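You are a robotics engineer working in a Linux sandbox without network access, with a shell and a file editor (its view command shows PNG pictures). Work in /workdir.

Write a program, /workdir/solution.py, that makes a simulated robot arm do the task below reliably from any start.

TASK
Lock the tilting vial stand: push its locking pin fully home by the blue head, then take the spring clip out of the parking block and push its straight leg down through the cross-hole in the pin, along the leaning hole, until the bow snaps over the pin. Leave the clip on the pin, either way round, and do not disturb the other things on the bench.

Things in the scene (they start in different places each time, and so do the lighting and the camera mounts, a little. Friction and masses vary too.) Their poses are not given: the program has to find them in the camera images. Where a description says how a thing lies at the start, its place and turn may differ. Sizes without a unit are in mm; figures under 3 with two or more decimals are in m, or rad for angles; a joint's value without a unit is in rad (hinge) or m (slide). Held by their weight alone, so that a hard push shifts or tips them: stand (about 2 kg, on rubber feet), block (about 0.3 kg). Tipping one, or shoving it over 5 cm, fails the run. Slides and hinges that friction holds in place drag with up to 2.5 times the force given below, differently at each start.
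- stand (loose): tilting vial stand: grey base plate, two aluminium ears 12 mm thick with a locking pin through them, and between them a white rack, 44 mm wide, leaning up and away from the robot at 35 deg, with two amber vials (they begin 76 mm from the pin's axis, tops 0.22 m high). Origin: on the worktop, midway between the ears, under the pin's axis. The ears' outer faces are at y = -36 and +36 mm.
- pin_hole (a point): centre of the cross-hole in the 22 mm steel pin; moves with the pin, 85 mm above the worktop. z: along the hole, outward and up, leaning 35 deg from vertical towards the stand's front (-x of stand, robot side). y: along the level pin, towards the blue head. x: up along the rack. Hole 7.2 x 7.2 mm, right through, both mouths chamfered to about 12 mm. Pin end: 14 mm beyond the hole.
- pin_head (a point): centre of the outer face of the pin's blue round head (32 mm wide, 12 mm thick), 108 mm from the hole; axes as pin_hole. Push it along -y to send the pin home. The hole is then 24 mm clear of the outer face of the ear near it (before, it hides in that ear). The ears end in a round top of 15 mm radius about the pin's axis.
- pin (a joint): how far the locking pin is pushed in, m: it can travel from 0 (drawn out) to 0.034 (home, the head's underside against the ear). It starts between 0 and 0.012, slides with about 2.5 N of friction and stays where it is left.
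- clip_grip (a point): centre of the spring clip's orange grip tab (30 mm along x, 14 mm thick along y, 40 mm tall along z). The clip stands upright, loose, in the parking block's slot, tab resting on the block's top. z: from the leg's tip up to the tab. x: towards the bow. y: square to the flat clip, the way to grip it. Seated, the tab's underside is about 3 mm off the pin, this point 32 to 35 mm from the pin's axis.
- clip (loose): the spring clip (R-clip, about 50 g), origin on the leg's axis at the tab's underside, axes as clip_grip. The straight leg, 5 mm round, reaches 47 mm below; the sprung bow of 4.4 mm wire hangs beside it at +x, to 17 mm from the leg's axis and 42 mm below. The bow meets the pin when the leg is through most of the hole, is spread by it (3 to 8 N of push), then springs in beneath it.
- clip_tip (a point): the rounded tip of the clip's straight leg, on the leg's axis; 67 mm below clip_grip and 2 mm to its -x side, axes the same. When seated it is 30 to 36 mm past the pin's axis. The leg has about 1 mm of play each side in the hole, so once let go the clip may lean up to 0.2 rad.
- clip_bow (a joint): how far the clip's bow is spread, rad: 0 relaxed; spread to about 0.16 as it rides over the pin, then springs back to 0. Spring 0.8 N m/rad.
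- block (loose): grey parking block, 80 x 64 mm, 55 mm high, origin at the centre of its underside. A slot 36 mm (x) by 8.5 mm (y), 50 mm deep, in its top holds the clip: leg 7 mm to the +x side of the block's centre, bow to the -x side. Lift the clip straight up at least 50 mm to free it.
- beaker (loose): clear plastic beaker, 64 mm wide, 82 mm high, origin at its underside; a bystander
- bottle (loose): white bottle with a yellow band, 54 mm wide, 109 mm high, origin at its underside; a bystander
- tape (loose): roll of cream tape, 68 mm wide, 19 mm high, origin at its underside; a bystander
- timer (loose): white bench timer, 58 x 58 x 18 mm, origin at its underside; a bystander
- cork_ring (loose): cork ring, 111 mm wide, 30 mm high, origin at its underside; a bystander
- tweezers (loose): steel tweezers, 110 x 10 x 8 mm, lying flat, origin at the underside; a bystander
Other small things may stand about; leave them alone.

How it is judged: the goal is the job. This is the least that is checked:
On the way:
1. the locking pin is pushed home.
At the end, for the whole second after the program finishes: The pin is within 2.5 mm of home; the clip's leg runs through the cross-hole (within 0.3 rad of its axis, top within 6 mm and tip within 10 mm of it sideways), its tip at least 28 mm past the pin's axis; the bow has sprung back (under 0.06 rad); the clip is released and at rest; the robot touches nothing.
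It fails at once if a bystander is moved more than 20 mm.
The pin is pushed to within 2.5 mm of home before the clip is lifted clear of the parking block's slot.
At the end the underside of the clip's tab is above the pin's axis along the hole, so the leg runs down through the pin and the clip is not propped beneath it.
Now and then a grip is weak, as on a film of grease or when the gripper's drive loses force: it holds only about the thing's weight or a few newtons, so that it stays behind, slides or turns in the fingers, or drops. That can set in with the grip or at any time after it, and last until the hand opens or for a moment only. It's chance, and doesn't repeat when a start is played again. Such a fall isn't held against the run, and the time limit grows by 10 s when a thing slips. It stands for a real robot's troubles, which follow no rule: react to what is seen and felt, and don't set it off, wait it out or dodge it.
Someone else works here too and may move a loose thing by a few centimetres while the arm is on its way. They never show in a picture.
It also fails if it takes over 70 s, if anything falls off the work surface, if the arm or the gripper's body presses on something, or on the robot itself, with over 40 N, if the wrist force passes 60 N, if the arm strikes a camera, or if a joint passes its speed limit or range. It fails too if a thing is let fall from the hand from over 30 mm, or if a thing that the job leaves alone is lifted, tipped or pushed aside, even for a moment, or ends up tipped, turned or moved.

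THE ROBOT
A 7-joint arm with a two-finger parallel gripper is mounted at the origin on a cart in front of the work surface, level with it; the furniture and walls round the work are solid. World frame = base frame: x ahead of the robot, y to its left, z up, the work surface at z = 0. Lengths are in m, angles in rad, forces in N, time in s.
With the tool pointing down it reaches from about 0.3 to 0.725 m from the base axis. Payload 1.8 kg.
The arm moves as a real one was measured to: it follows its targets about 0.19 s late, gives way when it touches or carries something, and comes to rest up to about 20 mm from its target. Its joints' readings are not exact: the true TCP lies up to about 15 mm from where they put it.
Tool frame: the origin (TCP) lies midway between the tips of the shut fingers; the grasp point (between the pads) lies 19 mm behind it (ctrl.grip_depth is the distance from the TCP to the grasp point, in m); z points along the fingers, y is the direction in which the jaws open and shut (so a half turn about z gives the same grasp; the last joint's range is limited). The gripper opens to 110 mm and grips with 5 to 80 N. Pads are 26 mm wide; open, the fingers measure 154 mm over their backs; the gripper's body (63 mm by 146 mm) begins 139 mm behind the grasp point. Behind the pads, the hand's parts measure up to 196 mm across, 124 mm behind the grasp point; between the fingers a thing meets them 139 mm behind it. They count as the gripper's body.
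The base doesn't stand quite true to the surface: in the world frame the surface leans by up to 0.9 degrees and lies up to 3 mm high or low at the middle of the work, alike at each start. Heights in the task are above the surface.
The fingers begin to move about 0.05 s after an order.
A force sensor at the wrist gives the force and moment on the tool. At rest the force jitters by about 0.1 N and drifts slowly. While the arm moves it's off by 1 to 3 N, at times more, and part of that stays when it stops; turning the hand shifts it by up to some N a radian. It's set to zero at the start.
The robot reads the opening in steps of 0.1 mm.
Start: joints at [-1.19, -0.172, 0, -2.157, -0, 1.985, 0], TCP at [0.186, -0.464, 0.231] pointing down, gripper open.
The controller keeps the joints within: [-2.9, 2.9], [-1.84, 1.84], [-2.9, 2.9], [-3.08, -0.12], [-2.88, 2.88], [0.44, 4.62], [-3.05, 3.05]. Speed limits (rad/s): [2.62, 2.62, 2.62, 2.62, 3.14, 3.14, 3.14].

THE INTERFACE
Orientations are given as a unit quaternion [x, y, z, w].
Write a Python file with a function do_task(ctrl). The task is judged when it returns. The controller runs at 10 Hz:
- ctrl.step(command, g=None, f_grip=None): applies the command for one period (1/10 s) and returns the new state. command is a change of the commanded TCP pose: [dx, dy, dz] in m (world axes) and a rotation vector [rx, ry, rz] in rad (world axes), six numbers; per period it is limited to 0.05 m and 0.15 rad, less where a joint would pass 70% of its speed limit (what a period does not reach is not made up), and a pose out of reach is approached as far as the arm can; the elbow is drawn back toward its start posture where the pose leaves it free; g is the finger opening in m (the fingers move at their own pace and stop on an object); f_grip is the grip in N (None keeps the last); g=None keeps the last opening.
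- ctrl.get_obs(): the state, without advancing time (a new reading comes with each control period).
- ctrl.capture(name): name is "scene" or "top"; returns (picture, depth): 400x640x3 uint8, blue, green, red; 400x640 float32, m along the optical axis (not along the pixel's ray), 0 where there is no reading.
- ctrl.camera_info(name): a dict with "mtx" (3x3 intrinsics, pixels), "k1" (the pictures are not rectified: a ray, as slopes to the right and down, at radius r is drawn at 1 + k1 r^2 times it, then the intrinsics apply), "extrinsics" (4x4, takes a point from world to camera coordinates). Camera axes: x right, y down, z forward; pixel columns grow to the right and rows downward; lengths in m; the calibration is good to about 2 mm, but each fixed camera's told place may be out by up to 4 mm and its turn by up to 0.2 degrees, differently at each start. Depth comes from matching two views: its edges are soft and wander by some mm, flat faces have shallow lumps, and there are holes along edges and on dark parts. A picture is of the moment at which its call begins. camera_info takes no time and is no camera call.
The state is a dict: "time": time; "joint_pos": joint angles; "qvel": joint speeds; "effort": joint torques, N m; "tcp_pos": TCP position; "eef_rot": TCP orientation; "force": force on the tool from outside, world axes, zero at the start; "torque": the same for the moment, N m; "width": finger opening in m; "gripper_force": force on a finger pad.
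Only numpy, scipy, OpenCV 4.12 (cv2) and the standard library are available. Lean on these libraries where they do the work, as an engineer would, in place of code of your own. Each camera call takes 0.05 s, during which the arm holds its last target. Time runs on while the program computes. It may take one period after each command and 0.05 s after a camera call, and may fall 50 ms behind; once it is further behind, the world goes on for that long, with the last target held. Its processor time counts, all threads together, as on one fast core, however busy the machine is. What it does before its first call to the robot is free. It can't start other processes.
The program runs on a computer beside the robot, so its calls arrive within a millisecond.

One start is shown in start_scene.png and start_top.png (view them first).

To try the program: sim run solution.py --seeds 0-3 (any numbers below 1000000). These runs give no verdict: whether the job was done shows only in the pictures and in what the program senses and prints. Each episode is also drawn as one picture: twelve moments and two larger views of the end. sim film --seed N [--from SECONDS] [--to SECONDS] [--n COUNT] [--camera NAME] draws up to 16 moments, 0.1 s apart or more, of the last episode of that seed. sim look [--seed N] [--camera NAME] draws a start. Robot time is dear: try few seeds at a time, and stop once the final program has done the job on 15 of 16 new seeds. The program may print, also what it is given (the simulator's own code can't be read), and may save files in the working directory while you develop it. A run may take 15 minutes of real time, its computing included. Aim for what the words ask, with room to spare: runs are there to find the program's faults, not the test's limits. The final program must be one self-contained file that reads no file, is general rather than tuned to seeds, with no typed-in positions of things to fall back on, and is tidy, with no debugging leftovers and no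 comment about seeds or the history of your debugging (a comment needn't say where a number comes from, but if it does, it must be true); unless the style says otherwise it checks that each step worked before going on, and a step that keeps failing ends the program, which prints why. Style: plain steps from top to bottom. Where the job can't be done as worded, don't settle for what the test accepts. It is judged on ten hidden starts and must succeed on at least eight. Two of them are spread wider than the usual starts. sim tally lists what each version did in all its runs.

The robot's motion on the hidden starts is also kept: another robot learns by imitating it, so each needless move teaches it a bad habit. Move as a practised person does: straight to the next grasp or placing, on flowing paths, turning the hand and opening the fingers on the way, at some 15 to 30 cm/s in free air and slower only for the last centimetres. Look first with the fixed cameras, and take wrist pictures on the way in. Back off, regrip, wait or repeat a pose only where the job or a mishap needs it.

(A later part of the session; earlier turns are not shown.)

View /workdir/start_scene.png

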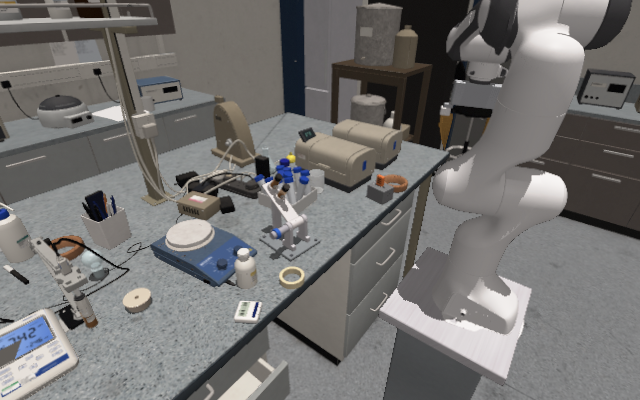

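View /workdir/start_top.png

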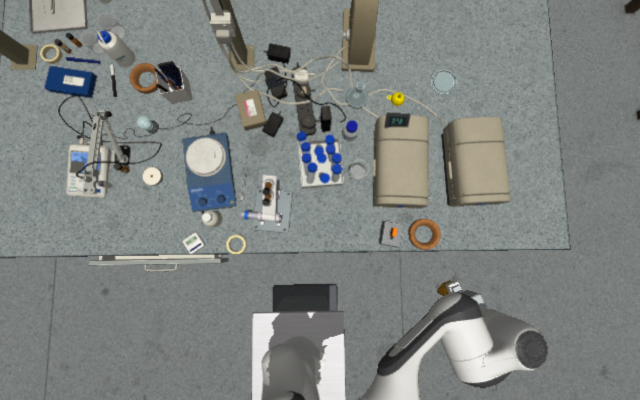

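```bash
cd /workdir && cat -n solution.py | sed -n 1,400p
```

```bash
cd /workdir && cat -n solution.py | sed -n 400,800p; cat dev/rec.py; cat dev/fault.txt; ls dev
```

```text
     1	"""Lock the tilting vial stand: push its pin home, then secure the pin with the spring clip.
     2	
     3	Everything is located by fitting outlines of simple solids to the two fixed cameras' pictures.
     4	The fingers are located in the same pictures, which cancels the errors of the cameras' places
     5	and of the joint readings. Poses are 4x4 matrices; units are m, rad, N and s.
     6	"""
     7	import itertools
     8	from collections import deque, namedtuple
     9	
    10	import cv2
    11	import numpy as np
    12	from scipy.spatial.transform import Rotation
    13	
    14	cv2.setNumThreads(1)
    15	
    16	
    17	class Failed(Exception):
    18	    """A step of the job could not be done."""
    19	
    20	
    21	class Lost(Exception):
    22	    """The clip is not, or no longer, in the fingers."""
    23	
    24	
    25	# ---------------------------------------------------------------- geometry
    26	
    27	def shift(x=0.0, y=0.0, z=0.0):
    28	    pose = np.eye(4)
    29	    pose[:3, 3] = x, y, z
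    30	    return pose
    31	
    32	
    33	def turn(x=0.0, y=0.0, z=0.0):
    34	    pose = np.eye(4)
    35	    pose[:3, :3] = cv2.Rodrigues(np.array([x, y, z], float))[0]
    36	    return pose
    37	
    38	
    39	def place(pose, points):
    40	    return np.asarray(points) @ pose[:3, :3].T + pose[:3, 3]
    41	
    42	
    43	def gap(pose, goal):
    44	    """The move from pose to goal: a shift and a rotation vector, in world axes."""
    45	    return np.r_[goal[:3, 3] - pose[:3, 3], Rotation.from_matrix(goal[:3, :3] @ pose[:3, :3].T).as_rotvec()]
    46	
    47	
    48	def moved(pose, move):
    49	    new = turn(*move[3:]) @ pose
    50	    new[:3, 3] = pose[:3, 3] + move[:3]
    51	    return new
    52	
    53	
    54	def distance(a, b):
    55	    return np.linalg.norm(a[:3, 3] - b[:3, 3])
    56	
    57	
    58	def yaw_of(pose):
    59	    return np.arctan2(pose[1, 0], pose[0, 0])
    60	
    61	
    62	def facing(pose, direction):
    63	    """The pose or its half turn about z, whichever has x nearer to the direction."""
    64	    return pose if pose[:3, 0] @ direction > 0 else pose @ turn(z=np.pi)
    65	
    66	
    67	def limited(vector, length):
    68	    return vector * min(1.0, length / max(np.linalg.norm(vector), 1e-12))
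    69	
    70	
    71	def box(xs, ys, zs):
    72	    return np.array(list(itertools.product(xs, ys, zs)), float)
    73	
    74	
    75	def rod(a, b, radius):
    76	    a, b = np.array(a, float), np.array(b, float)
    77	    u, v = np.linalg.svd((b - a)[None])[2][1:]
    78	    angles = np.linspace(0, 2 * np.pi, 16, endpoint=False)[:, None]
    79	    ring = radius * (np.cos(angles) * u + np.sin(angles) * v)
    80	    return np.vstack([a + ring, b + ring])
    81	
    82	
    83	# ---------------------------------------------------------------- the things' shapes
    84	
    85	LEAN = np.radians(35)
    86	PIN_HEIGHT, PIN_TRAVEL, PIN_RADIUS = 0.085, 0.034, 0.011
    87	HEAD_HOME = 0.048                                     # y of the head's face with the pin home
    88	RACK = shift(z=PIN_HEIGHT) @ turn(y=-LEAN)            # in the stand's frame
    89	HOLE = RACK @ shift(y=-0.060)                         # the same, with the pin home
    90	TIP = shift(x=-0.002, z=-0.067)                       # in the clip's frame (the tab's centre)
    91	HAND_DOWN = turn(x=np.pi)
    92	HALF_TURN = turn(z=np.pi)
    93	
    94	# How a part stands out from its surroundings, as weights of blue, green and red.
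    95	TINTS = {"blue": (1, 0, -1), "orange": (0, -1, 1), "amber": (-1, 0, 1),
    96	         "light": (0.33, 0.33, 0.33), "dark": (-0.33, -0.33, -0.33), "grey": (0.33, 0.33, 0.33)}
    97	
    98	# A convex solid. It counts with `weight` in a fit, except where the parts named in `behind` cover it.
    99	Part = namedtuple("Part", "corners tint weight behind", defaults=("grey", 0, ()))
   100	
   101	UPPER_STAND = ("head", "boss", "rack", "hub", "vials")
   102	STAND = {
   103	    "head": Part(place(RACK, rod([0, 0.040, 0.0025], [0, 0.0483, 0.0025], 0.0158)), "blue", 2, ("boss",)),
   104	    "boss": Part(rod([0, HEAD_HOME, PIN_HEIGHT], [0, HEAD_HOME + 0.01, PIN_HEIGHT], 0.010)),
   105	    "hub": Part(rod([0, -0.036, PIN_HEIGHT], [0, 0.036, PIN_HEIGHT], 0.015)),
   106	    "rack": Part(place(RACK, box([0, 0.156], [-0.022, 0.022], [0.001, 0.003])), "light", 1, ("hub", "vials")),
   107	    "vials": Part(place(RACK, box([0.082, 0.141], [-0.01, 0.01], [0, 0.072]))),
   108	    "plate": Part(box([-0.0478, 0.1025], [-0.062, 0.062], [0.0033, 0.0103]), "grey", 0.5, UPPER_STAND),
   109	    **{f"cap {x}": Part(place(RACK, rod([x, 0, 0.0587], [x, 0, 0.0717], 0.0102)), "dark", 1)
   110	       for x in (0.0924, 0.1306)},
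   111	    **{f"screw {x} {y}": Part(rod([x, y, 0.0098], [x, y, 0.0108], 0.0045), "dark", 2, UPPER_STAND)
   112	       for x in (-0.0349, 0.0945) for y in (-0.052, 0.052)},
   113	}
   114	TAB = box([-0.0144, 0.0144], [-0.0064, 0.0064], [-0.0193, 0.0196])
   115	WIRE = np.vstack([box([-0.002], [0], np.arange(-0.064, -0.026, 0.003)),     # points along the leg and the bow
   116	                  box([0.013], [0], np.arange(-0.058, -0.026, 0.003))])
   117	# The ways the clip can slip between the pads (x, z, turn), and sit in the hole with its leg part or all of the way in.
   118	SLIPS = box(np.arange(-0.009, 0.01, 0.003), np.arange(-0.039, 0.022, 0.003), np.arange(-0.6, 0.61, 0.15))
   119	SEATS = np.array([turn(y=angle) @ shift(z=z) for z in np.arange(0.03, 0.072, 0.003) for angle in (-0.2, -0.1, 0, 0.1)])
   120	BLOCK = {
   121	    "body": Part(box([-0.04, 0.04], [-0.032, 0.032], [0, 0.055]), "grey", 1, ("tab", "top")),
   122	    "top": Part(box([-0.04, 0.04], [-0.032, 0.032], [0.054]), "grey", 1, ("tab",)),
   123	}
   124	FINGER = np.vstack([box([-0.0126, 0.0126], [0, thickness], [z])
   125	                    for z, thickness in ((0, 0.002), (-0.045, 0.024), (-0.112, 0.043))])
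   126	
   127	# Heights that a thing shows from above, (x, y, height) in its own frame.
   128	STAND_RELIEF = np.vstack([
   129	    box([0], np.arange(-0.028, 0.05, 0.014), [0.097]), box([0.03], [-0.012, 0, 0.012], [0.112]),
   130	    box([0.06, 0.08], [0], [0.195]), box([0.115], [-0.012, 0, 0.012], [0.175]),
   131	    box([0.035, 0.06, 0.09, 0.12], [-0.04, 0.04], [0.01]), box([-0.03], [-0.03, 0, 0.03], [0.01])])
   132	BLOCK_RELIEF = np.vstack([
   133	    box([-0.031, 0, 0.031], [-0.023, 0.023], [0.055]), box([-0.031, 0.031], [0], [0.055]),
   134	    box([-0.003, 0.003], [0], [0.08]), box([-0.05, 0.05], [-0.026, 0, 0.026], [0]),
   135	    box([-0.034, 0, 0.034], [-0.042, 0.042], [0])])
   136	
   137	
   138	def placed(pose, parts):
   139	    return {name: part._replace(corners=place(pose, part.corners)) for name, part in parts.items()}
   140	
   141	
   142	def stand_parts(pose, drawn_out):
   143	    parts = placed(pose, STAND)
   144	    parts.update(placed(pose @ shift(y=drawn_out), {name: STAND[name] for name in ("head", "boss")}))
   145	    return parts
   146	
   147	
   148	def hand_parts(view, hand, width, clip=None):
   149	    """The two fingers, and the tab if it is between them."""
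   150	    side = np.sign((view.eye - hand[:3, 3]) @ hand[:3, 1])
   151	    finger = FINGER + [0, width / 2, 0]
   152	    tab = () if clip is None else ("tab",)
   153	    parts = {"near": Part(place(hand, finger * [1, side, 1]), "amber", 1, ("far",) + tab),
   154	             "far": Part(place(hand, finger * [1, -side, 1]), "amber", 1, ("near",) + tab)}
   155	    if clip is not None:
   156	        parts["tab"] = Part(place(clip, TAB), "orange", 2, ("near",))
   157	    return parts
   158	
   159	
   160	# ---------------------------------------------------------------- pictures
   161	
   162	class View:
   163	    """One picture, with its camera's geometry and the hand's reported pose at that moment."""
   164	
   165	    def __init__(self, info, picture, depth, correction, hand):
   166	        self.axes = info["extrinsics"][:3, :3]
   167	        self.eye = correction - self.axes.T @ info["extrinsics"][:3, 3]
   168	        self.focal, self.centre, self.k1 = info["mtx"][0, 0], info["mtx"][:2, 2], info["k1"]
   169	        self.picture, self.depth, self.hand = picture.astype(np.float32), depth, hand
   170	
   171	    def project(self, points):
   172	        local = (points - self.eye) @ self.axes.T
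   173	        slope = local[..., :2] / local[..., 2:]
   174	        return self.centre + self.focal * slope * (1 + self.k1 * (slope ** 2).sum(-1, keepdims=True))
   175	
   176	    def cloud(self, every=1):
   177	        rows, cols = every * np.array(np.nonzero(self.depth[::every, ::every]))
   178	        drawn = (np.c_[cols, rows] - self.centre) / self.focal
   179	        slope = drawn / (1 + self.k1 * (drawn ** 2).sum(1, keepdims=True))
   180	        return self.eye + (np.c_[slope, np.ones(len(slope))] * self.depth[rows, cols, None]) @ self.axes
   181	
   182	    def edges(self, part, covers, reach):
   183	        """Look for the part's edge within `reach` pixels of each unhidden point of its outline.
   184	
   185	        Returns the points (as blends of the part's corners), their normals, the edge's place
   186	        along each normal, and a weight that grows with the edge's contrast.
   187	        """
   188	        pixels = self.project(part.corners)
   189	        first = cv2.convexHull(pixels.astype(np.float32), returnPoints=False)[:, 0]
   190	        second = np.roll(first, -1)
   191	        sides = pixels[second] - pixels[first]
   192	        lengths = np.linalg.norm(sides, axis=1)
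   193	        ends = np.cumsum(lengths)
   194	        along = np.arange(0.5, ends[-1])
   195	        side = np.searchsorted(ends, along)
   196	        share = ((ends[side] - along) / lengths[side])[:, None]
   197	        blend = share * np.eye(len(pixels))[first[side]] + (1 - share) * np.eye(len(pixels))[second[side]]
   198	        normal = sides[side, ::-1] * [1, -1] / lengths[side, None]
   199	        at = blend @ pixels
   200	
   201	        def across(image, steps, how):
   202	            line = at[:, None] + np.asarray(steps)[:, None] * normal[:, None]
   203	            return cv2.remap(image, line.astype(np.float32), None, how)
   204	
   205	        depth = across(self.depth, [-1, 1, 2.5], cv2.INTER_NEAREST)
   206	        own_depth = (blend @ part.corners - self.eye) @ self.axes[2]
   207	        seen = ~((depth > 0) & (depth < own_depth[:, None] - 0.04)).any(1)
   208	        for cover in covers:
   209	            outline = cv2.convexHull(self.project(cover.corners).astype(np.float32))
   210	            seen &= np.array([cv2.pointPolygonTest(outline, point, True) for point in at.tolist()]) < -1
   211	
   212	        steps = np.arange(-reach - 1, reach + 1.01, 0.25)
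   213	        profile = across(self.picture, steps, cv2.INTER_CUBIC) @ np.float32(TINTS[part.tint])
   214	        drop, steps = profile[:, :-6] - profile[:, 6:], steps[3:-3]
   215	        if part.tint == "grey":
   216	            drop = np.abs(drop)
   217	        before, middle, after, steps = drop[:, :-2], drop[:, 1:-1], drop[:, 2:], steps[1:-1]
   218	        peaks = middle * (middle >= np.maximum(before, after))
   219	        best = np.argmax(peaks * np.exp(-0.5 * (steps / reach) ** 2), axis=1)
   220	        a, b, c, contrast = (v[np.arange(len(at)), best] for v in (before, middle, after, peaks))
   221	        offset = steps[best] + np.clip(0.125 * (c - a) / np.maximum(2 * b - a - c, 1e-3), -0.25, 0.25)
   222	        weight = part.weight * np.clip((contrast - 6) / 24, 0, 1)
   223	        return blend[seen], normal[seen], (np.sum(at * normal, 1) + offset)[seen], weight[seen]
   224	
   225	
   226	def fit(views, model, spread, reaches):
   227	    """Fit model(view, parameters), a dict of parts, to the pictures.
   228	
   229	    The parameters start from zero and are expected within about `spread` of it. Returns them,
   230	    and for each part the share of its unhidden outline that lies on an edge.
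   231	    """
   232	    spread = np.array(spread, float)
   233	    scaled = np.zeros(len(spread))
   234	    for reach in reaches:
   235	        found = []
   236	        for view in views:
   237	            parts = model(view, scaled * spread)
   238	            found += [(view, name, *view.edges(part, [parts[n] for n in part.behind], reach))
   239	                      for name, part in parts.items() if part.weight]
   240	
   241	        def misfit(trial):
   242	            models = {view: model(view, trial * spread) for view in views}
   243	            return np.concatenate([np.sum(blend @ view.project(models[view][name].corners) * normal, 1) - edge
   244	                                   for view, name, blend, normal, edge, _ in found])
   245	
   246	        weight = np.concatenate([f[5] for f in found])
   247	        error = misfit(scaled)
   248	        slopes = np.stack([(misfit(scaled + d) - error) / 0.01 for d in 0.01 * np.eye(len(spread))], 1)
   249	        change = np.zeros(len(spread))
   250	        for _ in range(8):
   251	            weighted = slopes.T * weight / (1 + ((error + slopes @ change) / (0.3 * reach)) ** 2) ** 2
   252	            change = -np.linalg.solve(weighted @ slopes + np.eye(len(spread)), weighted @ error + scaled)
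   253	        scaled += change
   254	    hit = (np.abs(error + slopes @ change) < 0.8) & (weight > 0)
   255	    names = np.concatenate([[f[1]] * len(f[5]) for f in found])
   256	    support = {f[1]: hit[names == f[1]].sum() / max(np.sum(names == f[1]), 8) for f in found}
   257	    support["all"] = hit.sum() / max(len(hit), 30)
   258	    return scaled * spread, support
   259	
   260	
   261	def match_tab(view, poses, cover):
   262	    """For each pose of the tab, the orange pixels less the others in its outline, where the cover leaves it free."""
   263	    outlines = view.project(np.einsum("nij,kj->nki", poses[:, :3, :3], TAB) + poses[:, None, :3, 3])
   264	    blue, green, red = cv2.split(view.picture)
   265	    votes = np.where(red - blue > 0.25 * red, np.clip((red - 1.9 * green + 0.9 * blue) / (0.1 * red + 3) - 0.6, -1, 1), -1)
   266	    cv2.fillConvexPoly(votes, cv2.convexHull((16 * view.project(cover.corners)).astype(np.int32)), 0, shift=4)
   267	    low, high = outlines.min((0, 1)), outlines.max((0, 1))
   268	    fine = cv2.warpAffine(votes, np.c_[3 * np.eye(2), -3 * low], (3 * (high - low) + 2).astype(int))
   269	    scores = []
   270	    for outline in (48 * (outlines - low)).astype(np.int32):
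   271	        scores.append(np.vdot(cv2.fillConvexPoly(np.zeros_like(fine), cv2.convexHull(outline), 1, shift=4), fine) / 9)
   272	    return np.array(scores)
   273	
   274	
   275	WIDE, NARROW = (5, 4, 3, 2, 1.5), (3, 2, 1.5)         # edge search ranges of a fit's rounds, pixels
   276	CELL, MAP_CORNER, MAP_SHAPE = 0.004, np.array([0.28, -0.6]), (130, 280)
   277	
   278	
   279	class Eyes:
   280	    """The two cameras, and what they have shown of the bench."""
   281	
   282	    def __init__(self, ctrl, arm):
   283	        self.ctrl, self.arm = ctrl, arm
   284	        self.correction = {"scene": np.zeros(3), "top": np.zeros(3)}
   285	        self.plane = self.stand = self.drawn_out = self.block = self.clip = None
   286	        self.first_views = self.heights = None
   287	
   288	    def look(self, cameras=("scene", "top")):
   289	        return [View(self.ctrl.camera_info(name), *self.ctrl.capture(name), self.correction[name],
   290	                     self.arm.reported(after=0.05 * i)) for i, name in enumerate(cameras)]
   291	
   292	    def on_worktop(self, x, y, yaw):
   293	        return shift(x, y, self.plane @ [x, y, 1]) @ turn(self.plane[1], -self.plane[0]) @ turn(z=yaw)
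   294	
   295	    def survey(self):
   296	        """Find the worktop, the stand and the block, and bring the two cameras to agree."""
   297	        scene, top = views = self.first_views = self.look()
   298	        points = np.vstack([view.cloud(every=3) for view in views])
   299	        points = points[(np.abs(points - [0.6, 0, 0]) < [0.3, 0.6, 0.025]).all(1)]
   300	        terms, flat = np.c_[points[:, :2], np.ones(len(points))], slice(None)
   301	        for tolerance in (0.012, 0.010, 0.008, 0.008):
   302	            self.plane = np.linalg.lstsq(terms[flat], points[flat, 2], rcond=None)[0]
   303	            flat = np.abs(terms @ self.plane - points[:, 2]) < tolerance
   304	
   305	        guess = self.search(self.height_map([top], 0.24), STAND_RELIEF, np.arange(-np.pi / 2, np.pi / 2, 0.07))
   306	
   307	        def model(view, p):
   308	            return stand_parts(shift(*p[:3] - p[5:] * (view is scene)) @ guess @ turn(z=p[3]), 0.028 + p[4])
   309	
   310	        p, support = fit(views, model, [0.01, 0.01, 0.005, 0.1, 0.006, 0.004, 0.004, 0.004], (5,) + WIDE)
   311	        if support["all"] < 0.5:
   312	            raise Failed("the stand is not to be seen")
   313	        self.stand, self.drawn_out = shift(*p[:3]) @ guess @ turn(z=p[3]), 0.028 + p[4]
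   314	        self.correction["scene"] = p[5:]
   315	        scene.eye += p[5:]
   316	        self.plane[2] += self.stand[2, 3] - self.plane @ [*self.stand[:2, 3], 1]
   317	        if not self.find_block(views):
   318	            raise Failed("the clip is not to be seen in its block")
   319	
   320	    def height_map(self, views, ceiling):
   321	        """Heights above the worktop, up to the ceiling, on a grid; -1 where nothing is seen."""
   322	        points = np.vstack([view.cloud() for view in views])
   323	        height = points[:, 2] - points[:, :2] @ self.plane[:2] - self.plane[2]
   324	        cells = np.round((points[:, :2] - MAP_CORNER) / CELL).astype(int)
   325	        keep = ((cells >= 0) & (cells < MAP_SHAPE)).all(1) & (height > -0.03) & (height < ceiling)
   326	        heights = np.full(MAP_SHAPE, -1, np.float32)
   327	        np.maximum.at(heights, tuple(cells[keep].T), height[keep].astype(np.float32))
   328	        return np.where(heights > -1, heights, cv2.dilate(heights, np.ones((3, 3))))
   329	
   330	    def search(self, heights, relief, yaws, near=None):
   331	        """The pose on the worktop at which the relief best matches the height map."""
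   332	        pad = 40
   333	        padded = np.pad(heights, pad, constant_values=-1)
   334	        costs = {h: np.where(padded < -0.5, 0.7, np.minimum(np.abs(padded - h) / 0.025, 1)).astype(np.float32)
   335	                 for h in set(relief[:, 2])}
   336	        spots = MAP_CORNER + CELL * np.stack(np.indices(MAP_SHAPE), -1)
   337	        barred = np.zeros(MAP_SHAPE) if near is None else np.linalg.norm(spots - near[:2, 3], axis=2) > 0.08
   338	        best = []
   339	        for yaw in yaws:
   340	            cost = np.float32(barred) * len(relief)
   341	            cells = np.round(place(turn(z=yaw), relief)[:, :2] / CELL).astype(int) + pad
   342	            for (i, j), h in zip(cells, relief[:, 2]):
   343	                cost += costs[h][i:i + MAP_SHAPE[0], j:j + MAP_SHAPE[1]]
   344	            best.append((cost.min(), *spots[np.unravel_index(cost.argmin(), MAP_SHAPE)], yaw))
   345	        return self.on_worktop(*min(best)[1:])
   346	
   347	    def fit_stand(self, views, guess, reaches):
   348	        """Returns the support, the stand's pose and how far its pin is drawn out."""
   349	        def pose(p):
   350	            return guess @ shift(*p[:2]) @ turn(z=p[2])
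   351	
   352	        p, support = fit(views, lambda view, p: stand_parts(pose(p), self.drawn_out + p[3]),
   353	                         [0.008, 0.008, 0.08, 0.006], reaches)
   354	        return support["all"], pose(p), self.drawn_out + p[3]
   355	
   356	    def track_stand(self, views):
   357	        """Look at the stand again, as it may have been moved."""
   358	        found = self.fit_stand(views, self.stand, NARROW)
   359	        if found[0] < 0.6 or distance(self.stand, found[1]) > 0.004:
   360	            yaws = yaw_of(self.stand) + np.arange(-0.49, 0.5, 0.07)
   361	            guess = self.search(self.height_map(views, 0.24), STAND_RELIEF, yaws, self.stand)
   362	            found = max(found, self.fit_stand(views, guess, (5,) + WIDE), key=lambda f: f[0])
   363	        if found[0] < 0.45:
   364	            raise Failed("the stand is no longer to be seen")
   365	        _, self.stand, self.drawn_out = found
   366	
   367	    def fit_block(self, views, guess, reaches):
   368	        """Returns the support, and the poses of the block and of the clip in it."""
   369	        def poses(p):
   370	            block = shift(*p[:3]) @ guess @ turn(z=p[3])
   371	            return block, block @ shift(x=p[4], z=0.075)
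   372	
   373	        def model(view, p):
   374	            block, tab = poses(p)
   375	            return {**placed(block, BLOCK), "tab": Part(place(tab, TAB), "orange", 2)}
   376	
   377	        p, support = fit(views, model, [0.01, 0.01, 0.003 if self.block is None else 0.0001, 0.15, 0.006], reaches)
   378	        block, tab = poses(p)
   379	        bow_side = HALF_TURN if p[4] > 0 else np.eye(4)     # the tab stands off centre, away from the bow
   380	        return support["all"] * (support["tab"] > 0.7), block, tab @ bow_side
   381	
   382	    def find_block(self, views):
   383	        """Search for the block. True if the clip stands in it."""
   384	        guess = self.search(self.height_map(views, 0.105), BLOCK_RELIEF, np.arange(0, np.pi, 0.1), self.block)
   385	        if self.block is not None:
   386	            guess[2, 3] = self.block[2, 3]
   387	        support, block, clip = max((self.fit_block(views, guess @ turn(z=yaw), WIDE) for yaw in (0, np.pi / 2)),
   388	                                   key=lambda f: f[0])
   389	        if support > 0.4:
   390	            self.block, self.clip = block, clip
   391	        return support > 0.4
   392	
   393	    def track_block(self, views):
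   394	        """Look at the block again, as it may have been moved. True if the clip stands in it."""
   395	        support, _, clip = self.fit_block(views, self.block, NARROW)
   396	        return support > 0.4 and distance(self.clip, clip) < 0.004 or self.find_block(views)
   397	
   398	    def find_hand(self, views, spread, reaches):
   399	        """Measure where the fingers really are."""
   400	        arm = self.arm
```

```text
   400	        arm = self.arm
   401	        p, support = fit(views, lambda view, p: hand_parts(view, shift(*arm.offset + p) @ view.hand, arm.width),
   402	                         spread, reaches)
   403	        if support["all"] > 0.4:
   404	            arm.offset = arm.offset + p
   405	
   406	    def find_held_clip(self, views, held):
   407	        """Measure the fingers and the clip between them. Returns the clip's pose in the hand, and if it slipped."""
   408	        arm = self.arm
   409	
   410	        def slid(pose, x, z, angle):
   411	            return moved(pose, np.array([x, 0, z, 0, angle, 0]))
   412	
   413	        def fit_from(guess, shifts, turns):
   414	            def model(view, p):
   415	                hand = shift(*arm.offset + p[:3]) @ view.hand
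   416	                return hand_parts(view, hand, arm.width, hand @ slid(guess, *p[3:]))
   417	
   418	            p, _ = fit(views, model, [0.002] * 3 + [shifts, shifts, turns], NARROW)
   419	            return arm.offset + p[:3], slid(guess, *p[3:])
   420	
   421	        offset, found = fit_from(held, 0.003, 0.01)
   422	        hand = shift(*offset) @ views[0].hand
   423	        trials = np.repeat(held[None], len(SLIPS), 0)
   424	        trials[:, :3, :3] = Rotation.from_euler("y", SLIPS[:, 2]).as_matrix() @ held[:3, :3]
   425	        trials[:, [0, 2], 3] += SLIPS[:, :2]
   426	        scores = match_tab(views[0], hand @ trials, hand_parts(views[0], hand, arm.width)["near"])
   427	        unmoved = (np.abs(SLIPS) < [0.004, 0.004, 0.01]).all(1)
   428	        slipped = scores.max() > scores[unmoved].max() + 5
   429	        if slipped:
   430	            offset, found = fit_from(trials[scores.argmax()], 0.004, 0.15)
   431	        arm.offset = offset
   432	        return found, slipped
   433	
   434	    def find_clip_on_pin(self, views):
   435	        """True if the clip sits in the pin's hole."""
   436	        seats = self.stand @ HOLE @ SEATS
   437	        fingers = hand_parts(views[0], shift(*self.arm.offset) @ views[0].hand, self.arm.width)
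   438	        scores = match_tab(views[0], seats, fingers["near"])
   439	        if scores.max() < 40:
   440	            return False
   441	
   442	        def pose(p):
   443	            return seats[scores.argmax()] @ shift(*p[:3]) @ turn(*p[3:])
   444	
   445	        p, _ = fit(views, lambda view, p: {"tab": Part(place(pose(p), TAB), "orange", 2)},
   446	                   [0.003, 0.003, 0.004, 0.04, 0.08, 0.04], NARROW)
   447	        self.clip = facing(pose(p), self.clip[:3, 0])
   448	        return True
   449	
   450	    def find_lying_clip(self, views):
   451	        """True if the clip lies flat somewhere."""
   452	        top = views[1]
   453	        blue, green, red = cv2.split(top.picture)
   454	        orange = np.uint8((red - blue > 0.58 * red) & (red - green > 0.2 * red) & (red > 90))
   455	        found = [(0.6, None)]
   456	        for outline in cv2.findContours(orange, cv2.RETR_EXTERNAL, cv2.CHAIN_APPROX_NONE)[0]:
   457	            centre, sides, angle = cv2.minAreaRect(outline)
   458	            if not 5 < min(sides) <= max(sides) < 15:
   459	                continue
   460	            points = top.cloud()
   461	            x, y, z = np.median(points[np.linalg.norm(top.project(points) - centre, axis=1) < 3], axis=0)
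   462	            ground = self.on_worktop(x, y, 0)
   463	            if z - ground[2, 3] > 0.08:
   464	                continue
   465	            for yaw in np.radians(-angle) + np.array([0, np.pi / 2]):
   466	                guess = shift(z=max(z - ground[2, 3] - 0.007, 0.007)) @ ground @ turn(z=yaw) @ turn(x=np.pi / 2)
   467	                p, support = fit(views, lambda view, p: {"tab": Part(place(moved(guess, p), TAB), "orange", 2)},
   468	                                 [0.005, 0.005, 0.005, 0.05, 0.05, 0.15], NARROW)
   469	                found.append((support["tab"], moved(guess, p)))
   470	        tab = max(found, key=lambda f: f[0])[1]
   471	        if tab is None:
   472	            return False
   473	
   474	        # The tab looks the same four ways round; the wire shows as thin new lines in the pictures.
   475	        ways = [tab @ turn(y=a) @ turn(z=b) for a in (0, np.pi) for b in (0, np.pi)]
   476	        scores = np.zeros(len(ways))
   477	        for view, before in zip(views, self.first_views):
   478	            change = (view.picture - before.picture).mean(2)
   479	            lines = cv2.GaussianBlur(np.abs(change - cv2.medianBlur(change, 5)), (0, 0), 0.7)
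   480	            pixels = view.project(np.array([place(way, WIRE) for way in ways])).astype(np.float32)
   481	            scores += np.minimum(cv2.remap(lines, pixels, None, cv2.INTER_LINEAR), 15).mean(1)
   482	        self.clip = ways[scores.argmax()]
   483	        self.heights = cv2.dilate(self.height_map(views, 0.24), np.ones((3, 3)))
   484	        return True
   485	
   486	    def heights_at(self, points):
   487	        cells = np.round((points[:, :2] - MAP_CORNER) / CELL).astype(int)
   488	        return self.heights[tuple(np.clip(cells, 0, np.array(MAP_SHAPE) - 1).T)]
   489	
   490	    def has_room(self, hand, width):
   491	        """True if the hand, so placed and opened, is clear of the things on the bench."""
   492	        fingers = np.vstack([box([-0.013, 0.013], np.linspace(-1, 1, 13) * (width / 2 + 0.005 + 0.38 * z), [-z])
   493	                             for z in np.arange(0.035, 0.15, 0.01)])
   494	        body = box(np.linspace(-0.032, 0.032, 5), np.linspace(-0.075, 0.075, 11), [-0.158, -0.185, -0.21])
   495	        wrist = box(np.linspace(-0.07, 0.07, 9), np.linspace(-0.07, 0.07, 9), [-0.26, -0.3])
   496	        points = place(hand, np.vstack([fingers, body, wrist]))
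   497	        return np.all(points[:, 2] - points[:, :2] @ self.plane[:2] - self.plane[2] > self.heights_at(points) + 0.005)
   498	
   499	
   500	# ---------------------------------------------------------------- the arm
   501	
   502	PERIOD = 0.1
   503	LINKS = [(0, 0.333, 0), (0, 0, -1), (0, 0.316, 1), (0.0825, 0, 1), (-0.0825, 0.384, -1), (0, 0, 1), (0.088, 0, 1)]
   504	# The arm's response, fitted to recorded moves: springs on the joints and on the flange's pose, the
   505	# torques that offset each joint's dry friction and steady load, and the weights of past targets in
   506	# the present pose.
   507	JOINT_SPRINGS, SHIFT_SPRING, TURN_SPRING = np.diag([30, 29, 38, 21, 30, 29, 9]), 400, 16
   508	JOINT_FRICTION = np.array([0.60, 0.75, 0.42, 0.75, 0.52, 0.77, 0.40])
   509	JOINT_LOAD = np.array([-0.10, -0.79, 0.48, 0.94, -0.19, -0.21, 0.09])
   510	LAG = np.array([0.09, 0.30, 0.39, 0.19, 0.03, 0.0])
   511	LEVER = np.array([1, 1, 1, 0.25, 0.25, 0.25])         # weighs turns against shifts
   512	FAST, ACCELERATION = 0.28, 0.6
   513	
   514	
   515	class Arm:
   516	    """Moves the hand along smooth paths and makes up for the joints' friction."""
   517	
   518	    def __init__(self, ctrl):
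   519	        self.ctrl, self.obs = ctrl, ctrl.get_obs()
   520	        self.offset = np.zeros(3)                     # the TCP as the cameras see it, less its reading
   521	        self.target = self.command = self.reported()
   522	        self.history = deque([self.target] * len(LAG), len(LAG))
   523	        self.velocity = np.zeros(6)
   524	        self.friction, self.trim = np.zeros(7), JOINT_LOAD
   525	        self.opening, self.holding = None, False
   526	        self.forces, self.bias = deque([self.obs["force"]], 3), np.zeros(3)
   527	
   528	    @property
   529	    def width(self):
   530	        return self.obs["width"]
   531	
   532	    @property
   533	    def force(self):
   534	        return self.obs["force"] - self.bias
   535	
   536	    @property
   537	    def pose(self):
   538	        return shift(*self.offset) @ self.reported()
   539	
   540	    def tare(self):
   541	        self.bias = np.mean(self.forces, axis=0)
   542	
   543	    def reported(self, after=0.0):
   544	        pose = shift(*self.obs["tcp_pos"]) @ turn(*Rotation.from_quat(self.obs["eef_rot"]).as_rotvec())
   545	        return moved(pose, self.mechanics()[0] @ self.obs["qvel"] * after) if after else pose
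   546	
   547	    def mechanics(self):
   548	        """The TCP's Jacobian and the joints' stiffness matrix."""
   549	        frames = [np.eye(4)]
   550	        for (a, d, twist), angle in zip(LINKS, self.obs["joint_pos"]):
   551	            frames.append(frames[-1] @ turn(x=twist * np.pi / 2) @ shift(x=a, z=d) @ turn(z=angle))
   552	        axes, origins = np.array(frames)[1:, :3, 2], np.array(frames)[1:, :3, 3]
   553	        flange = np.cross(axes, place(frames[-1], [0, 0, 0.107]) - origins)
   554	        stiffness = JOINT_SPRINGS + SHIFT_SPRING * flange @ flange.T + TURN_SPRING * axes @ axes.T
   555	        return np.c_[np.cross(axes, self.obs["tcp_pos"] - origins), axes].T, stiffness
   556	
   557	    def step(self, velocity, yielding=None):
   558	        """Advance the target by one period. Along `yielding` the arm is left to act as a spring."""
   559	        (jacobian, stiffness), now = self.mechanics(), self.reported()
   560	        inverse = np.linalg.pinv(jacobian)
   561	        error = LAG @ [gap(now, past) for past in self.history]
   562	        if yielding is not None:
   563	            error[:3] -= yielding * (error[:3] @ yielding)
   564	        speed = np.linalg.norm(gap(self.history[-1], self.history[0]) * LEVER) / (5 * PERIOD)
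   565	        error = limited(inverse @ error, 0.008) / (1 + (speed / 0.055) ** 2)
   566	        wanted = inverse @ velocity * PERIOD + 0.25 * error
   567	        self.friction = np.clip(self.friction + 0.8 * np.tanh(wanted / 0.001), -1, 1)
   568	        self.trim = np.clip(self.trim + 0.27 * stiffness @ error, -5, 5)
   569	        lead = np.linalg.solve(stiffness, JOINT_FRICTION * self.friction + self.trim) + 0.85 * error
   570	
   571	        self.velocity, self.target = velocity, moved(self.target, velocity * PERIOD)
   572	        self.history.appendleft(self.target)
   573	        order = gap(self.command, moved(self.target, jacobian @ lead))
   574	        order = np.r_[limited(order[:3], 0.05), limited(order[3:], 0.15)]
   575	        self.command = moved(self.command, order)
   576	        self.obs = self.ctrl.step(order, self.opening, 50)
   577	        self.forces.append(self.obs["force"])
   578	        if np.linalg.norm(self.obs["force"]) > 35:
   579	            raise Failed("the hand has run into something")
   580	        if self.holding and self.width < 0.007:
   581	            raise Lost
   582	
   583	    def toward(self, goal, speed, yielding=None):
   584	        """One period of a straight move that brakes to end at the goal. Returns the way left."""
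   585	        way = gap(self.target, shift(*-self.offset) @ goal) * LEVER
   586	        length = np.linalg.norm(way)
   587	        pace = min(speed, np.sqrt(1.2 * ACCELERATION * length), 0.02 + length / 0.32)
   588	        velocity = self.velocity * LEVER
   589	        velocity = velocity + limited(limited(way / PERIOD, pace) - velocity, ACCELERATION * PERIOD)
   590	        self.step(velocity / LEVER, yielding)
   591	        return np.linalg.norm(way - velocity * PERIOD)
   592	
   593	    def go(self, goal, speed=FAST, within=0.0005, stop_at=np.inf):
   594	        """Move to the goal; with a wide `within` the hand flows on into the next move.
   595	
   596	        Returns False if the force passed `stop_at` on the way.
   597	        """
   598	        while self.toward(goal, speed) > within:
   599	            if np.linalg.norm(self.force) > stop_at:
   600	                self.ease_off()
   601	                return False
   602	        return True
   603	
   604	    def hold(self, periods):
   605	        for _ in range(periods):
   606	            self.step(np.zeros(6))
   607	
   608	    def ease_off(self):
   609	        """Stop pressing: make the present pose the target."""
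   610	        self.target, self.velocity = self.reported(), np.zeros(6)
   611	        self.history.extend([self.target] * len(LAG))
   612	
   613	    def open(self, width):
   614	        self.opening, self.holding = width, False
   615	
   616	
   617	# ---------------------------------------------------------------- the job
   618	
   619	PUSH_HOME = HEAD_HOME + 0.015       # y of the TCP, in the stand's frame, when the finger has the pin home
   620	SEATED = 0.0375                     # the tab's centre is nearer than this to the pin's axis once the bow is over
   621	AIMS = [(0, 0), (0.004, 0), (-0.004, 0), (0, -0.004), (0, 0.004), (0.008, 0), (-0.008, 0)]
   622	
   623	
   624	def leaning(angle):
   625	    """The hand pointing down, its wrist leaning back along -x."""
   626	    return turn(y=-angle) @ HAND_DOWN
   627	
   628	
   629	def lean_at(stand):
   630	    """How far the wrist may lean towards the robot at the stand before the elbow folds up."""
   631	    return np.radians(np.interp(np.linalg.norm((stand @ HOLE)[:2, 3]), [0.35, 0.48], [3, 25]))
   632	
   633	
   634	def push_pin(arm, eyes):
   635	    """Push the pin home with the back of the shut fingers. Ends on the way to the block."""
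   636	    def at(x, y, z):
   637	        return eyes.stand @ shift(x, y, PIN_HEIGHT + z) @ leaning(lean_at(eyes.stand))
   638	
   639	    arm.open(0.0)
   640	    arm.go(at(-0.05, 0, 0.08), within=0.06)
   641	    for _ in range(3):
   642	        arm.go(at(-0.02, PUSH_HOME + eyes.drawn_out + 0.02, 0.05), within=0.015)
   643	        views, expected = eyes.look(), eyes.stand
   644	        eyes.track_stand(views)
   645	        eyes.find_hand(views, [0.008] * 3, WIDE)
   646	        if distance(expected, eyes.stand) > 0.008:
   647	            arm.go(at(-0.01, PUSH_HOME + eyes.drawn_out + 0.02, 0.04), within=0.01)
   648	        arm.tare()
   649	        if not arm.go(at(0, PUSH_HOME + eyes.drawn_out + 0.016, -0.005), 0.15, within=0.006, stop_at=8):
   650	            continue
   651	        eyes.find_hand(eyes.look(), [0.003] * 3, NARROW)
   652	
   653	        # The stand slides at little more than the pin's drag, so stop as soon as the finger is held up.
   654	        along, drag, left = eyes.stand[:3, 1], [], np.inf
   655	        for _ in range(60):
   656	            before, left, force = left, (arm.pose - at(0, PUSH_HOME, 0))[:3, 3] @ along, arm.force @ along
   657	            if 0.006 < left < eyes.drawn_out - 0.004:
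   658	                drag.append(force)
   659	            margin = 0.8 if before - left < 0.0007 else 2.5
   660	            if left < 0.006 and force > np.median(drag or [6]) + margin or force > 10 or left < -0.008:
   661	                break
   662	            arm.toward(at(0, PUSH_HOME - 0.04, -0.005), 0.05 if left > 0.018 else 0.02, yielding=along)
   663	        arm.ease_off()
   664	
   665	        arm.go(at(-0.025, PUSH_HOME + max(left, 0) + 0.015, 0.05), within=0.03)
   666	        arm.go(at(-0.045, -0.05, 0.065), within=0.07)
   667	        views = eyes.look()
   668	        eyes.drawn_out = np.clip(left, 0, PIN_TRAVEL)
   669	        eyes.track_stand(views)
   670	        if eyes.drawn_out < 0.002:
   671	            return views
   672	    raise Failed("the pin will not go home")
   673	
   674	
   675	def close_on(arm, clip):
   676	    """Close the fingers on the tab. Returns the clip's pose in the hand."""
   677	    arm.opening = 0.0
   678	    arm.hold(2)
   679	    held = np.linalg.inv(arm.pose) @ clip
   680	    arm.hold(1)
   681	    if arm.width < 0.007 or arm.obs["gripper_force"] < 25:
   682	        raise Lost
   683	    arm.holding = True
   684	    # The pads centre the tab and turn it square to them.
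   685	    across = held[:3, np.argmax(np.abs(held[1, :2]))]
   686	    return moved(held, np.r_[0, -held[1, 3], 0, np.cross(across, [0, np.sign(across[1]), 0])])
   687	
   688	
   689	def tab_grasp(eyes):
   690	    """The hand's pose on the tab: angled for the lean it may have at the pin, with the tab's edges in view."""
   691	    return facing(eyes.clip, [1, 0, 0]) @ shift(x=0.002) @ leaning(lean_at(eyes.stand) - LEAN) @ shift(z=0.002)
   692	
   693	
   694	def grip_tab(arm, eyes):
   695	    arm.tare()
   696	    if not arm.go(tab_grasp(eyes), 0.12, stop_at=8):
   697	        raise Lost
   698	    arm.hold(1)
   699	    return close_on(arm, eyes.clip)
   700	
   701	
   702	def take_from_block(arm, eyes):
   703	    """Lift the clip out of its slot. Returns its pose in the hand."""
   704	    arm.open(0.05)
   705	    for _ in range(3):
   706	        expected = eyes.clip
   707	        arm.go(shift(z=0.05) @ tab_grasp(eyes), within=0.012)
   708	        views = eyes.look(["scene"])
   709	        eyes.find_hand(views, [0.003, 0.008, 0.003], WIDE)      # the readings' error changes most as the base swings
   710	        if not eyes.track_block(views):
   711	            raise Lost
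   712	        if distance(expected, eyes.clip) < 0.008:
   713	            break
   714	    held = grip_tab(arm, eyes)
   715	
   716	    start = arm.pose
   717	    arm.go(shift(z=0.085) @ start, 0.18, within=0.035)
   718	    found, slipped = eyes.find_held_clip(eyes.look(["scene"]), held)
   719	    if slipped:     # the leg is still in the slot: set the clip back down for a fresh grip
   720	        arm.ease_off()
   721	        arm.go(shift(z=(start @ held - start @ found)[2, 3]) @ start, 0.08, stop_at=6)
   722	        raise Lost
   723	    arm.go(shift(z=0.085) @ start, 0.18, within=0.025)
   724	    return found
   725	
   726	
   727	def touch_down(arm, pose):
   728	    """Lower the hand from above this pose until the fingertips touch, and take the weight off them."""
   729	    arm.go(shift(z=0.012) @ pose, 0.1, within=0.003)
   730	    arm.tare()
   731	    if arm.go(shift(z=-0.025) @ pose, 0.025, stop_at=3.5) or arm.pose[2, 3] > pose[2, 3] + 0.009:
   732	        raise Lost
   733	    arm.go(shift(z=0.001) @ arm.pose)
   734	
   735	
   736	def take_from_bench(arm, eyes):
   737	    """Pick up the fallen clip by the tab's narrow sides. Returns its pose in the hand.
   738	
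   739	    It is first laid on a free patch with its leg to the right, where the hand can take it at a slant
   740	    that later lets it reach the hole from beside the pin's end.
   741	    """
   742	    width, slant = 0.048, np.radians(40)
   743	    lying = eyes.clip
   744	    upright = facing(shift(*lying[:3, 3] - [0, 0, 0.007]) @ turn(z=yaw_of(lying @ turn(y=-np.pi / 2))),
   745	                     [1, 1, 0]) @ HAND_DOWN
   746	    if not eyes.has_room(upright, width):
   747	        raise Failed("the clip has fallen where the hand has no room")
   748	    laid = turn(z=np.pi / 2 * np.sign(upright[:3, 0] @ lying[:3, 2])) @ HAND_DOWN
   749	    slanted = shift(y=-0.004, z=0.0126 * np.sin(slant)) @ turn(x=-slant) @ laid
   750	    patch = box(np.arange(-0.04, 0.041, 0.008), np.arange(-0.08, 0.041, 0.008), [0])
   751	    spots = sorted((eyes.on_worktop(x, y, 0) for x, y, _ in box(np.arange(0.4, 0.62, 0.015), np.arange(-0.4, 0.1, 0.015), [0])),
   752	                   key=lambda spot: distance(spot, lying))
   753	    for spot in spots:
   754	        points = place(spot, patch)
   755	        heights = eyes.heights_at(points)[np.linalg.norm(points - place(lying, [0, 0, -0.015]), axis=1) > 0.045]
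   756	        if np.all(np.abs(heights) < 0.015) and all(eyes.has_room(spot @ hand, width + 0.02) for hand in (laid, slanted)):
   757	            break
   758	    else:
   759	        raise Failed("there is no free patch on which to take the clip afresh")
   760	
   761	    arm.open(width)
   762	    arm.go(shift(z=0.15) @ upright, within=0.03)
   763	    arm.go(shift(z=0.04) @ upright, 0.2, within=0.008)
   764	    eyes.find_hand(eyes.look(["scene"]), [0.004] * 3, WIDE)
   765	    touch_down(arm, upright)
   766	    held = close_on(arm, lying)
   767	    for waypoint in (shift(z=0.12) @ upright, shift(z=0.12) @ spot @ turn(z=(yaw_of(upright) + yaw_of(laid)) / 2) @ HAND_DOWN,
   768	                     shift(z=0.09) @ spot @ laid):
   769	        arm.go(waypoint, within=0.02)
   770	    touch_down(arm, spot @ laid)
   771	
   772	    lying = arm.pose @ held
   773	    spot = shift(*lying[:2, 3], arm.pose[2, 3] - 0.001)
   774	    arm.open(width)
   775	    touch_down(arm, spot @ slanted)
   776	    held = close_on(arm, lying)
   777	    arm.go(shift(z=0.15) @ arm.pose, within=0.04)
   778	    arm.go(shift(z=0.2) @ spot @ turn(x=slant / 2) @ laid, within=0.04)
   779	    return held
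   780	
   781	
   782	def tip_in_hole(eyes, hand, held):
   783	    return (np.linalg.inv(eyes.stand @ HOLE) @ hand @ held @ TIP)[:3, 3]
   784	
   785	
   786	def hand_for_tip(arm, eyes, held, x, y, z):
   787	    """The hand's pose that has the leg along the hole and its tip at this place in the hole's frame."""
   788	    hole = eyes.stand @ HOLE @ shift(x, y, z)
   789	    hands = (hole @ way @ np.linalg.inv(held @ TIP) for way in (np.eye(4), HALF_TURN))
   790	    return min(hands, key=lambda hand: np.linalg.norm(gap(arm.target, hand)[3:]))
   791	
   792	
   793	def insert_clip(arm, eyes, held):
   794	    """Carry the clip to the hole, feed its leg in and press it down as far as it goes."""
   795	    def approach(aim, height, speed, within):
   796	        """Go to this height above the hole and look; once more if the look finds things out of place."""
   797	        nonlocal held
   798	        for _ in range(3):
   799	            goal = hand_for_tip(arm, eyes, held, *aim, height)
   800	            arm.go(goal, speed, within)
import numpy as np, pickle, traceback, sys, os
np.set_printoptions(suppress=True,precision=1,linewidth=200,legacy='1.25')
ns={};exec(compile(open('/workdir/solution.py').read(),'solution.py','exec'),ns)
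FAULT=open('/workdir/dev/fault.txt').read() if os.path.exists('/workdir/dev/fault.txt') else ''
class P:
    def __init__(s,c): s.c=c;s.log=[];s.caps=[];s.grip_depth=c.grip_depth;s.txt=[];s.stack=[];s.hook=None;s.st={}
    def get_obs(s): return s.c.get_obs()
    def camera_info(s,n): return s.c.camera_info(n)
    def step(s,*a):
        arm=sys._getframe(1).f_locals['self'];f=sys._getframe(1);s.stack=[]
        while f: s.stack.append(f.f_code.co_name);f=f.f_back
        if s.hook: a=s.hook(s,arm,a)
        o=s.c.step(*a);s.log.append(dict(a=a,o=o,target=arm.target,cmd=arm.command,off=arm.offset,trim=arm.trim,fr=arm.friction,stack=s.stack,hold=arm.holding,bias=arm.bias));return o
    def capture(s,n): r=s.c.capture(n);s.caps.append((n,len(s.log),r));return r
    def say(s,*a,loud=False):
        t='%.1f '%(s.log[-1]['o']['time'] if s.log else 0)+' '.join(map(str,a));s.txt.append(t)
        if loud: print(t)
def do_task(ctrl):
    p=P(ctrl);inv=np.linalg.inv
    if FAULT: g=dict(ns);g['ns']=ns;exec(FAULT,g);p.hook=g.get('hook')
    def wrap(holder,name,after):
        get=holder.get if isinstance(holder,dict) else lambda n:getattr(holder,n);f=get(name)
        def w(*a,**k): r=f(*a,**k);after(r,*a);return r
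        holder.__setitem__(name,w) if isinstance(holder,dict) else setattr(holder,name,w)
    wrap(ns,'fit',lambda r,*a:p.say(sys._getframe(2).f_code.co_name,r[0]*1e3,{k:round(float(v),2) for k,v in r[1].items() if k in('all','tab','head')}))
    wrap(ns,'match_tab',lambda r,*a:p.say('match',round(float(r.max()),1),ns['SLIPS'][r.argmax()]*1e3,round(float(r[(np.abs(ns['SLIPS'])<[.004,.004,.01]).all(1)].max()),1) if len(r)>99 else ''))
    E=ns['Eyes']
    wrap(E,'survey',lambda r,e:p.say('stand',e.stand[:3,3]*1e3,round(np.degrees(ns['yaw_of'](e.stand))),'out',round(e.drawn_out*1e3,1),'clip',e.clip[:3,3]*1e3,round(np.degrees(ns['yaw_of'](e.clip))),loud=True))
    def pushed(r,arm,e):
        L=[l for l in p.log if 'push_pin' in l['stack']];p.say('pushed out',round(e.drawn_out*1e3,1),'stand',e.stand[:2,3]*1e3,'Fmax',round(max((l['o']['force']-l['bias'])@e.stand[:3,1] for l in L),1),'off',arm.offset*1e3,loud=True)
    wrap(ns,'push_pin',pushed)
    wrap(E,'find_held_clip',lambda r,*a:r[1] and p.say('SLIPPED',r[0][:3,3]*1e3,round(np.degrees(np.arctan2(r[0][0,2],-r[0][2,2])),1),loud=True))
    wrap(ns,'close_on',lambda r,arm,c:p.say('grip',r[:3,3]*1e3,'err',(inv(arm.pose)@c)[1,3].round(4)*1e3,'w',round(arm.width*1e3,1),'F',arm.force,loud=True))
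    def pressed(r,arm,e,held,aim):
        H=e.stand@ns['HOLE'];L=[]
        for l in p.log[::-1]:
            if 'press' not in l['stack']: break
            o=l['o'];T=ns['shift'](*o['tcp_pos']+l['off'])@ns['turn'](*ns['Rotation'].from_quat(o['eef_rot']).as_rotvec())
            L.insert(0,np.r_[(inv(H)@T@held@ns['TIP'])[:3,3]*1e3,(o['force']-l['bias'])@H[:3,:3]])
        L=np.array(L)
        for x in L:p.say('press',x)
        m=L[L[:,2]>-3];i=np.abs(L[:,2]+22).argmin();mid=L[(L[:,2]<=-3)&(L[:,2]>-29)]
        p.say('press',aim,'mouthF',np.abs(m[:,3:]).max(0) if len(m) else '','mid',L[i],'snap',round(mid[:,5].max(),1) if len(mid) else '','end',L[-1],'held',held[:3,3]*1e3,round(np.degrees(np.arctan2(held[0,2],-held[2,2])),1),loud=True)
    wrap(ns,'press',pressed)
    wrap(ns,'find_clip',lambda r,arm,e:p.say('find',r,(inv(e.stand@ns['HOLE'])@e.clip)[:3,3]*1e3,'out',round(e.drawn_out*1e3,1),'stand',e.stand[:2,3]*1e3,'clip',e.clip[:3,3]*1e3,e.clip[:3,2],'j4',round(min(l['o']['joint_pos'][3] for l in p.log),2),loud=True))
    try: ns['do_task'](p)
    except Exception: print(traceback.format_exc())
    I={n:ctrl.camera_info(n) for n in('top','scene')};tag='%05d'%(abs(I['top']['extrinsics'][0,3])*1e7%1e5)
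    pickle.dump((p.log,p.caps,I),open(f'/workdir/data/r{tag}.pkl','wb'));open(f'/workdir/data/r{tag}.txt','w').write('\n'.join(p.txt)+'\n');print('tag',tag)
orig=ns['insert_clip']
def ins(arm,eyes,held,st=[]):
    if st: return orig(arm,eyes,held)
    st.append(1);r=np.random.default_rng(int(eyes.stand[0,3]*1e3)//5)
    y=.5*(eyes.stand[1,3]-.06+eyes.block[1,3]);R=turn(z=r.uniform(-.8,.8))@turn(x=r.choice([-.3,.3]))@HAND_DOWN
    arm.go(shift(.47,y,.16)@R,within=.02);arm.go(shift(.47,y,.085)@R);arm.hold(2);arm.open(.05);arm.hold(3);raise Lost
ns['insert_clip']=ins
a1.py
a2.py
c.py
dyn.py
e1.py
f_bench.txt
fault.txt
grab.py
h.py
id.py
ik.py
j.py
last.py
m.py
o1.py
o2.py
o3.py
o4.py
o5.py
o6.py
o7.py
o8.py
off.py
pl.py
pp.py
pq.py
rec.py
s1.py
s2.py
s3.py
tri.py
tune.py
v.py
vis.py
z.py
```

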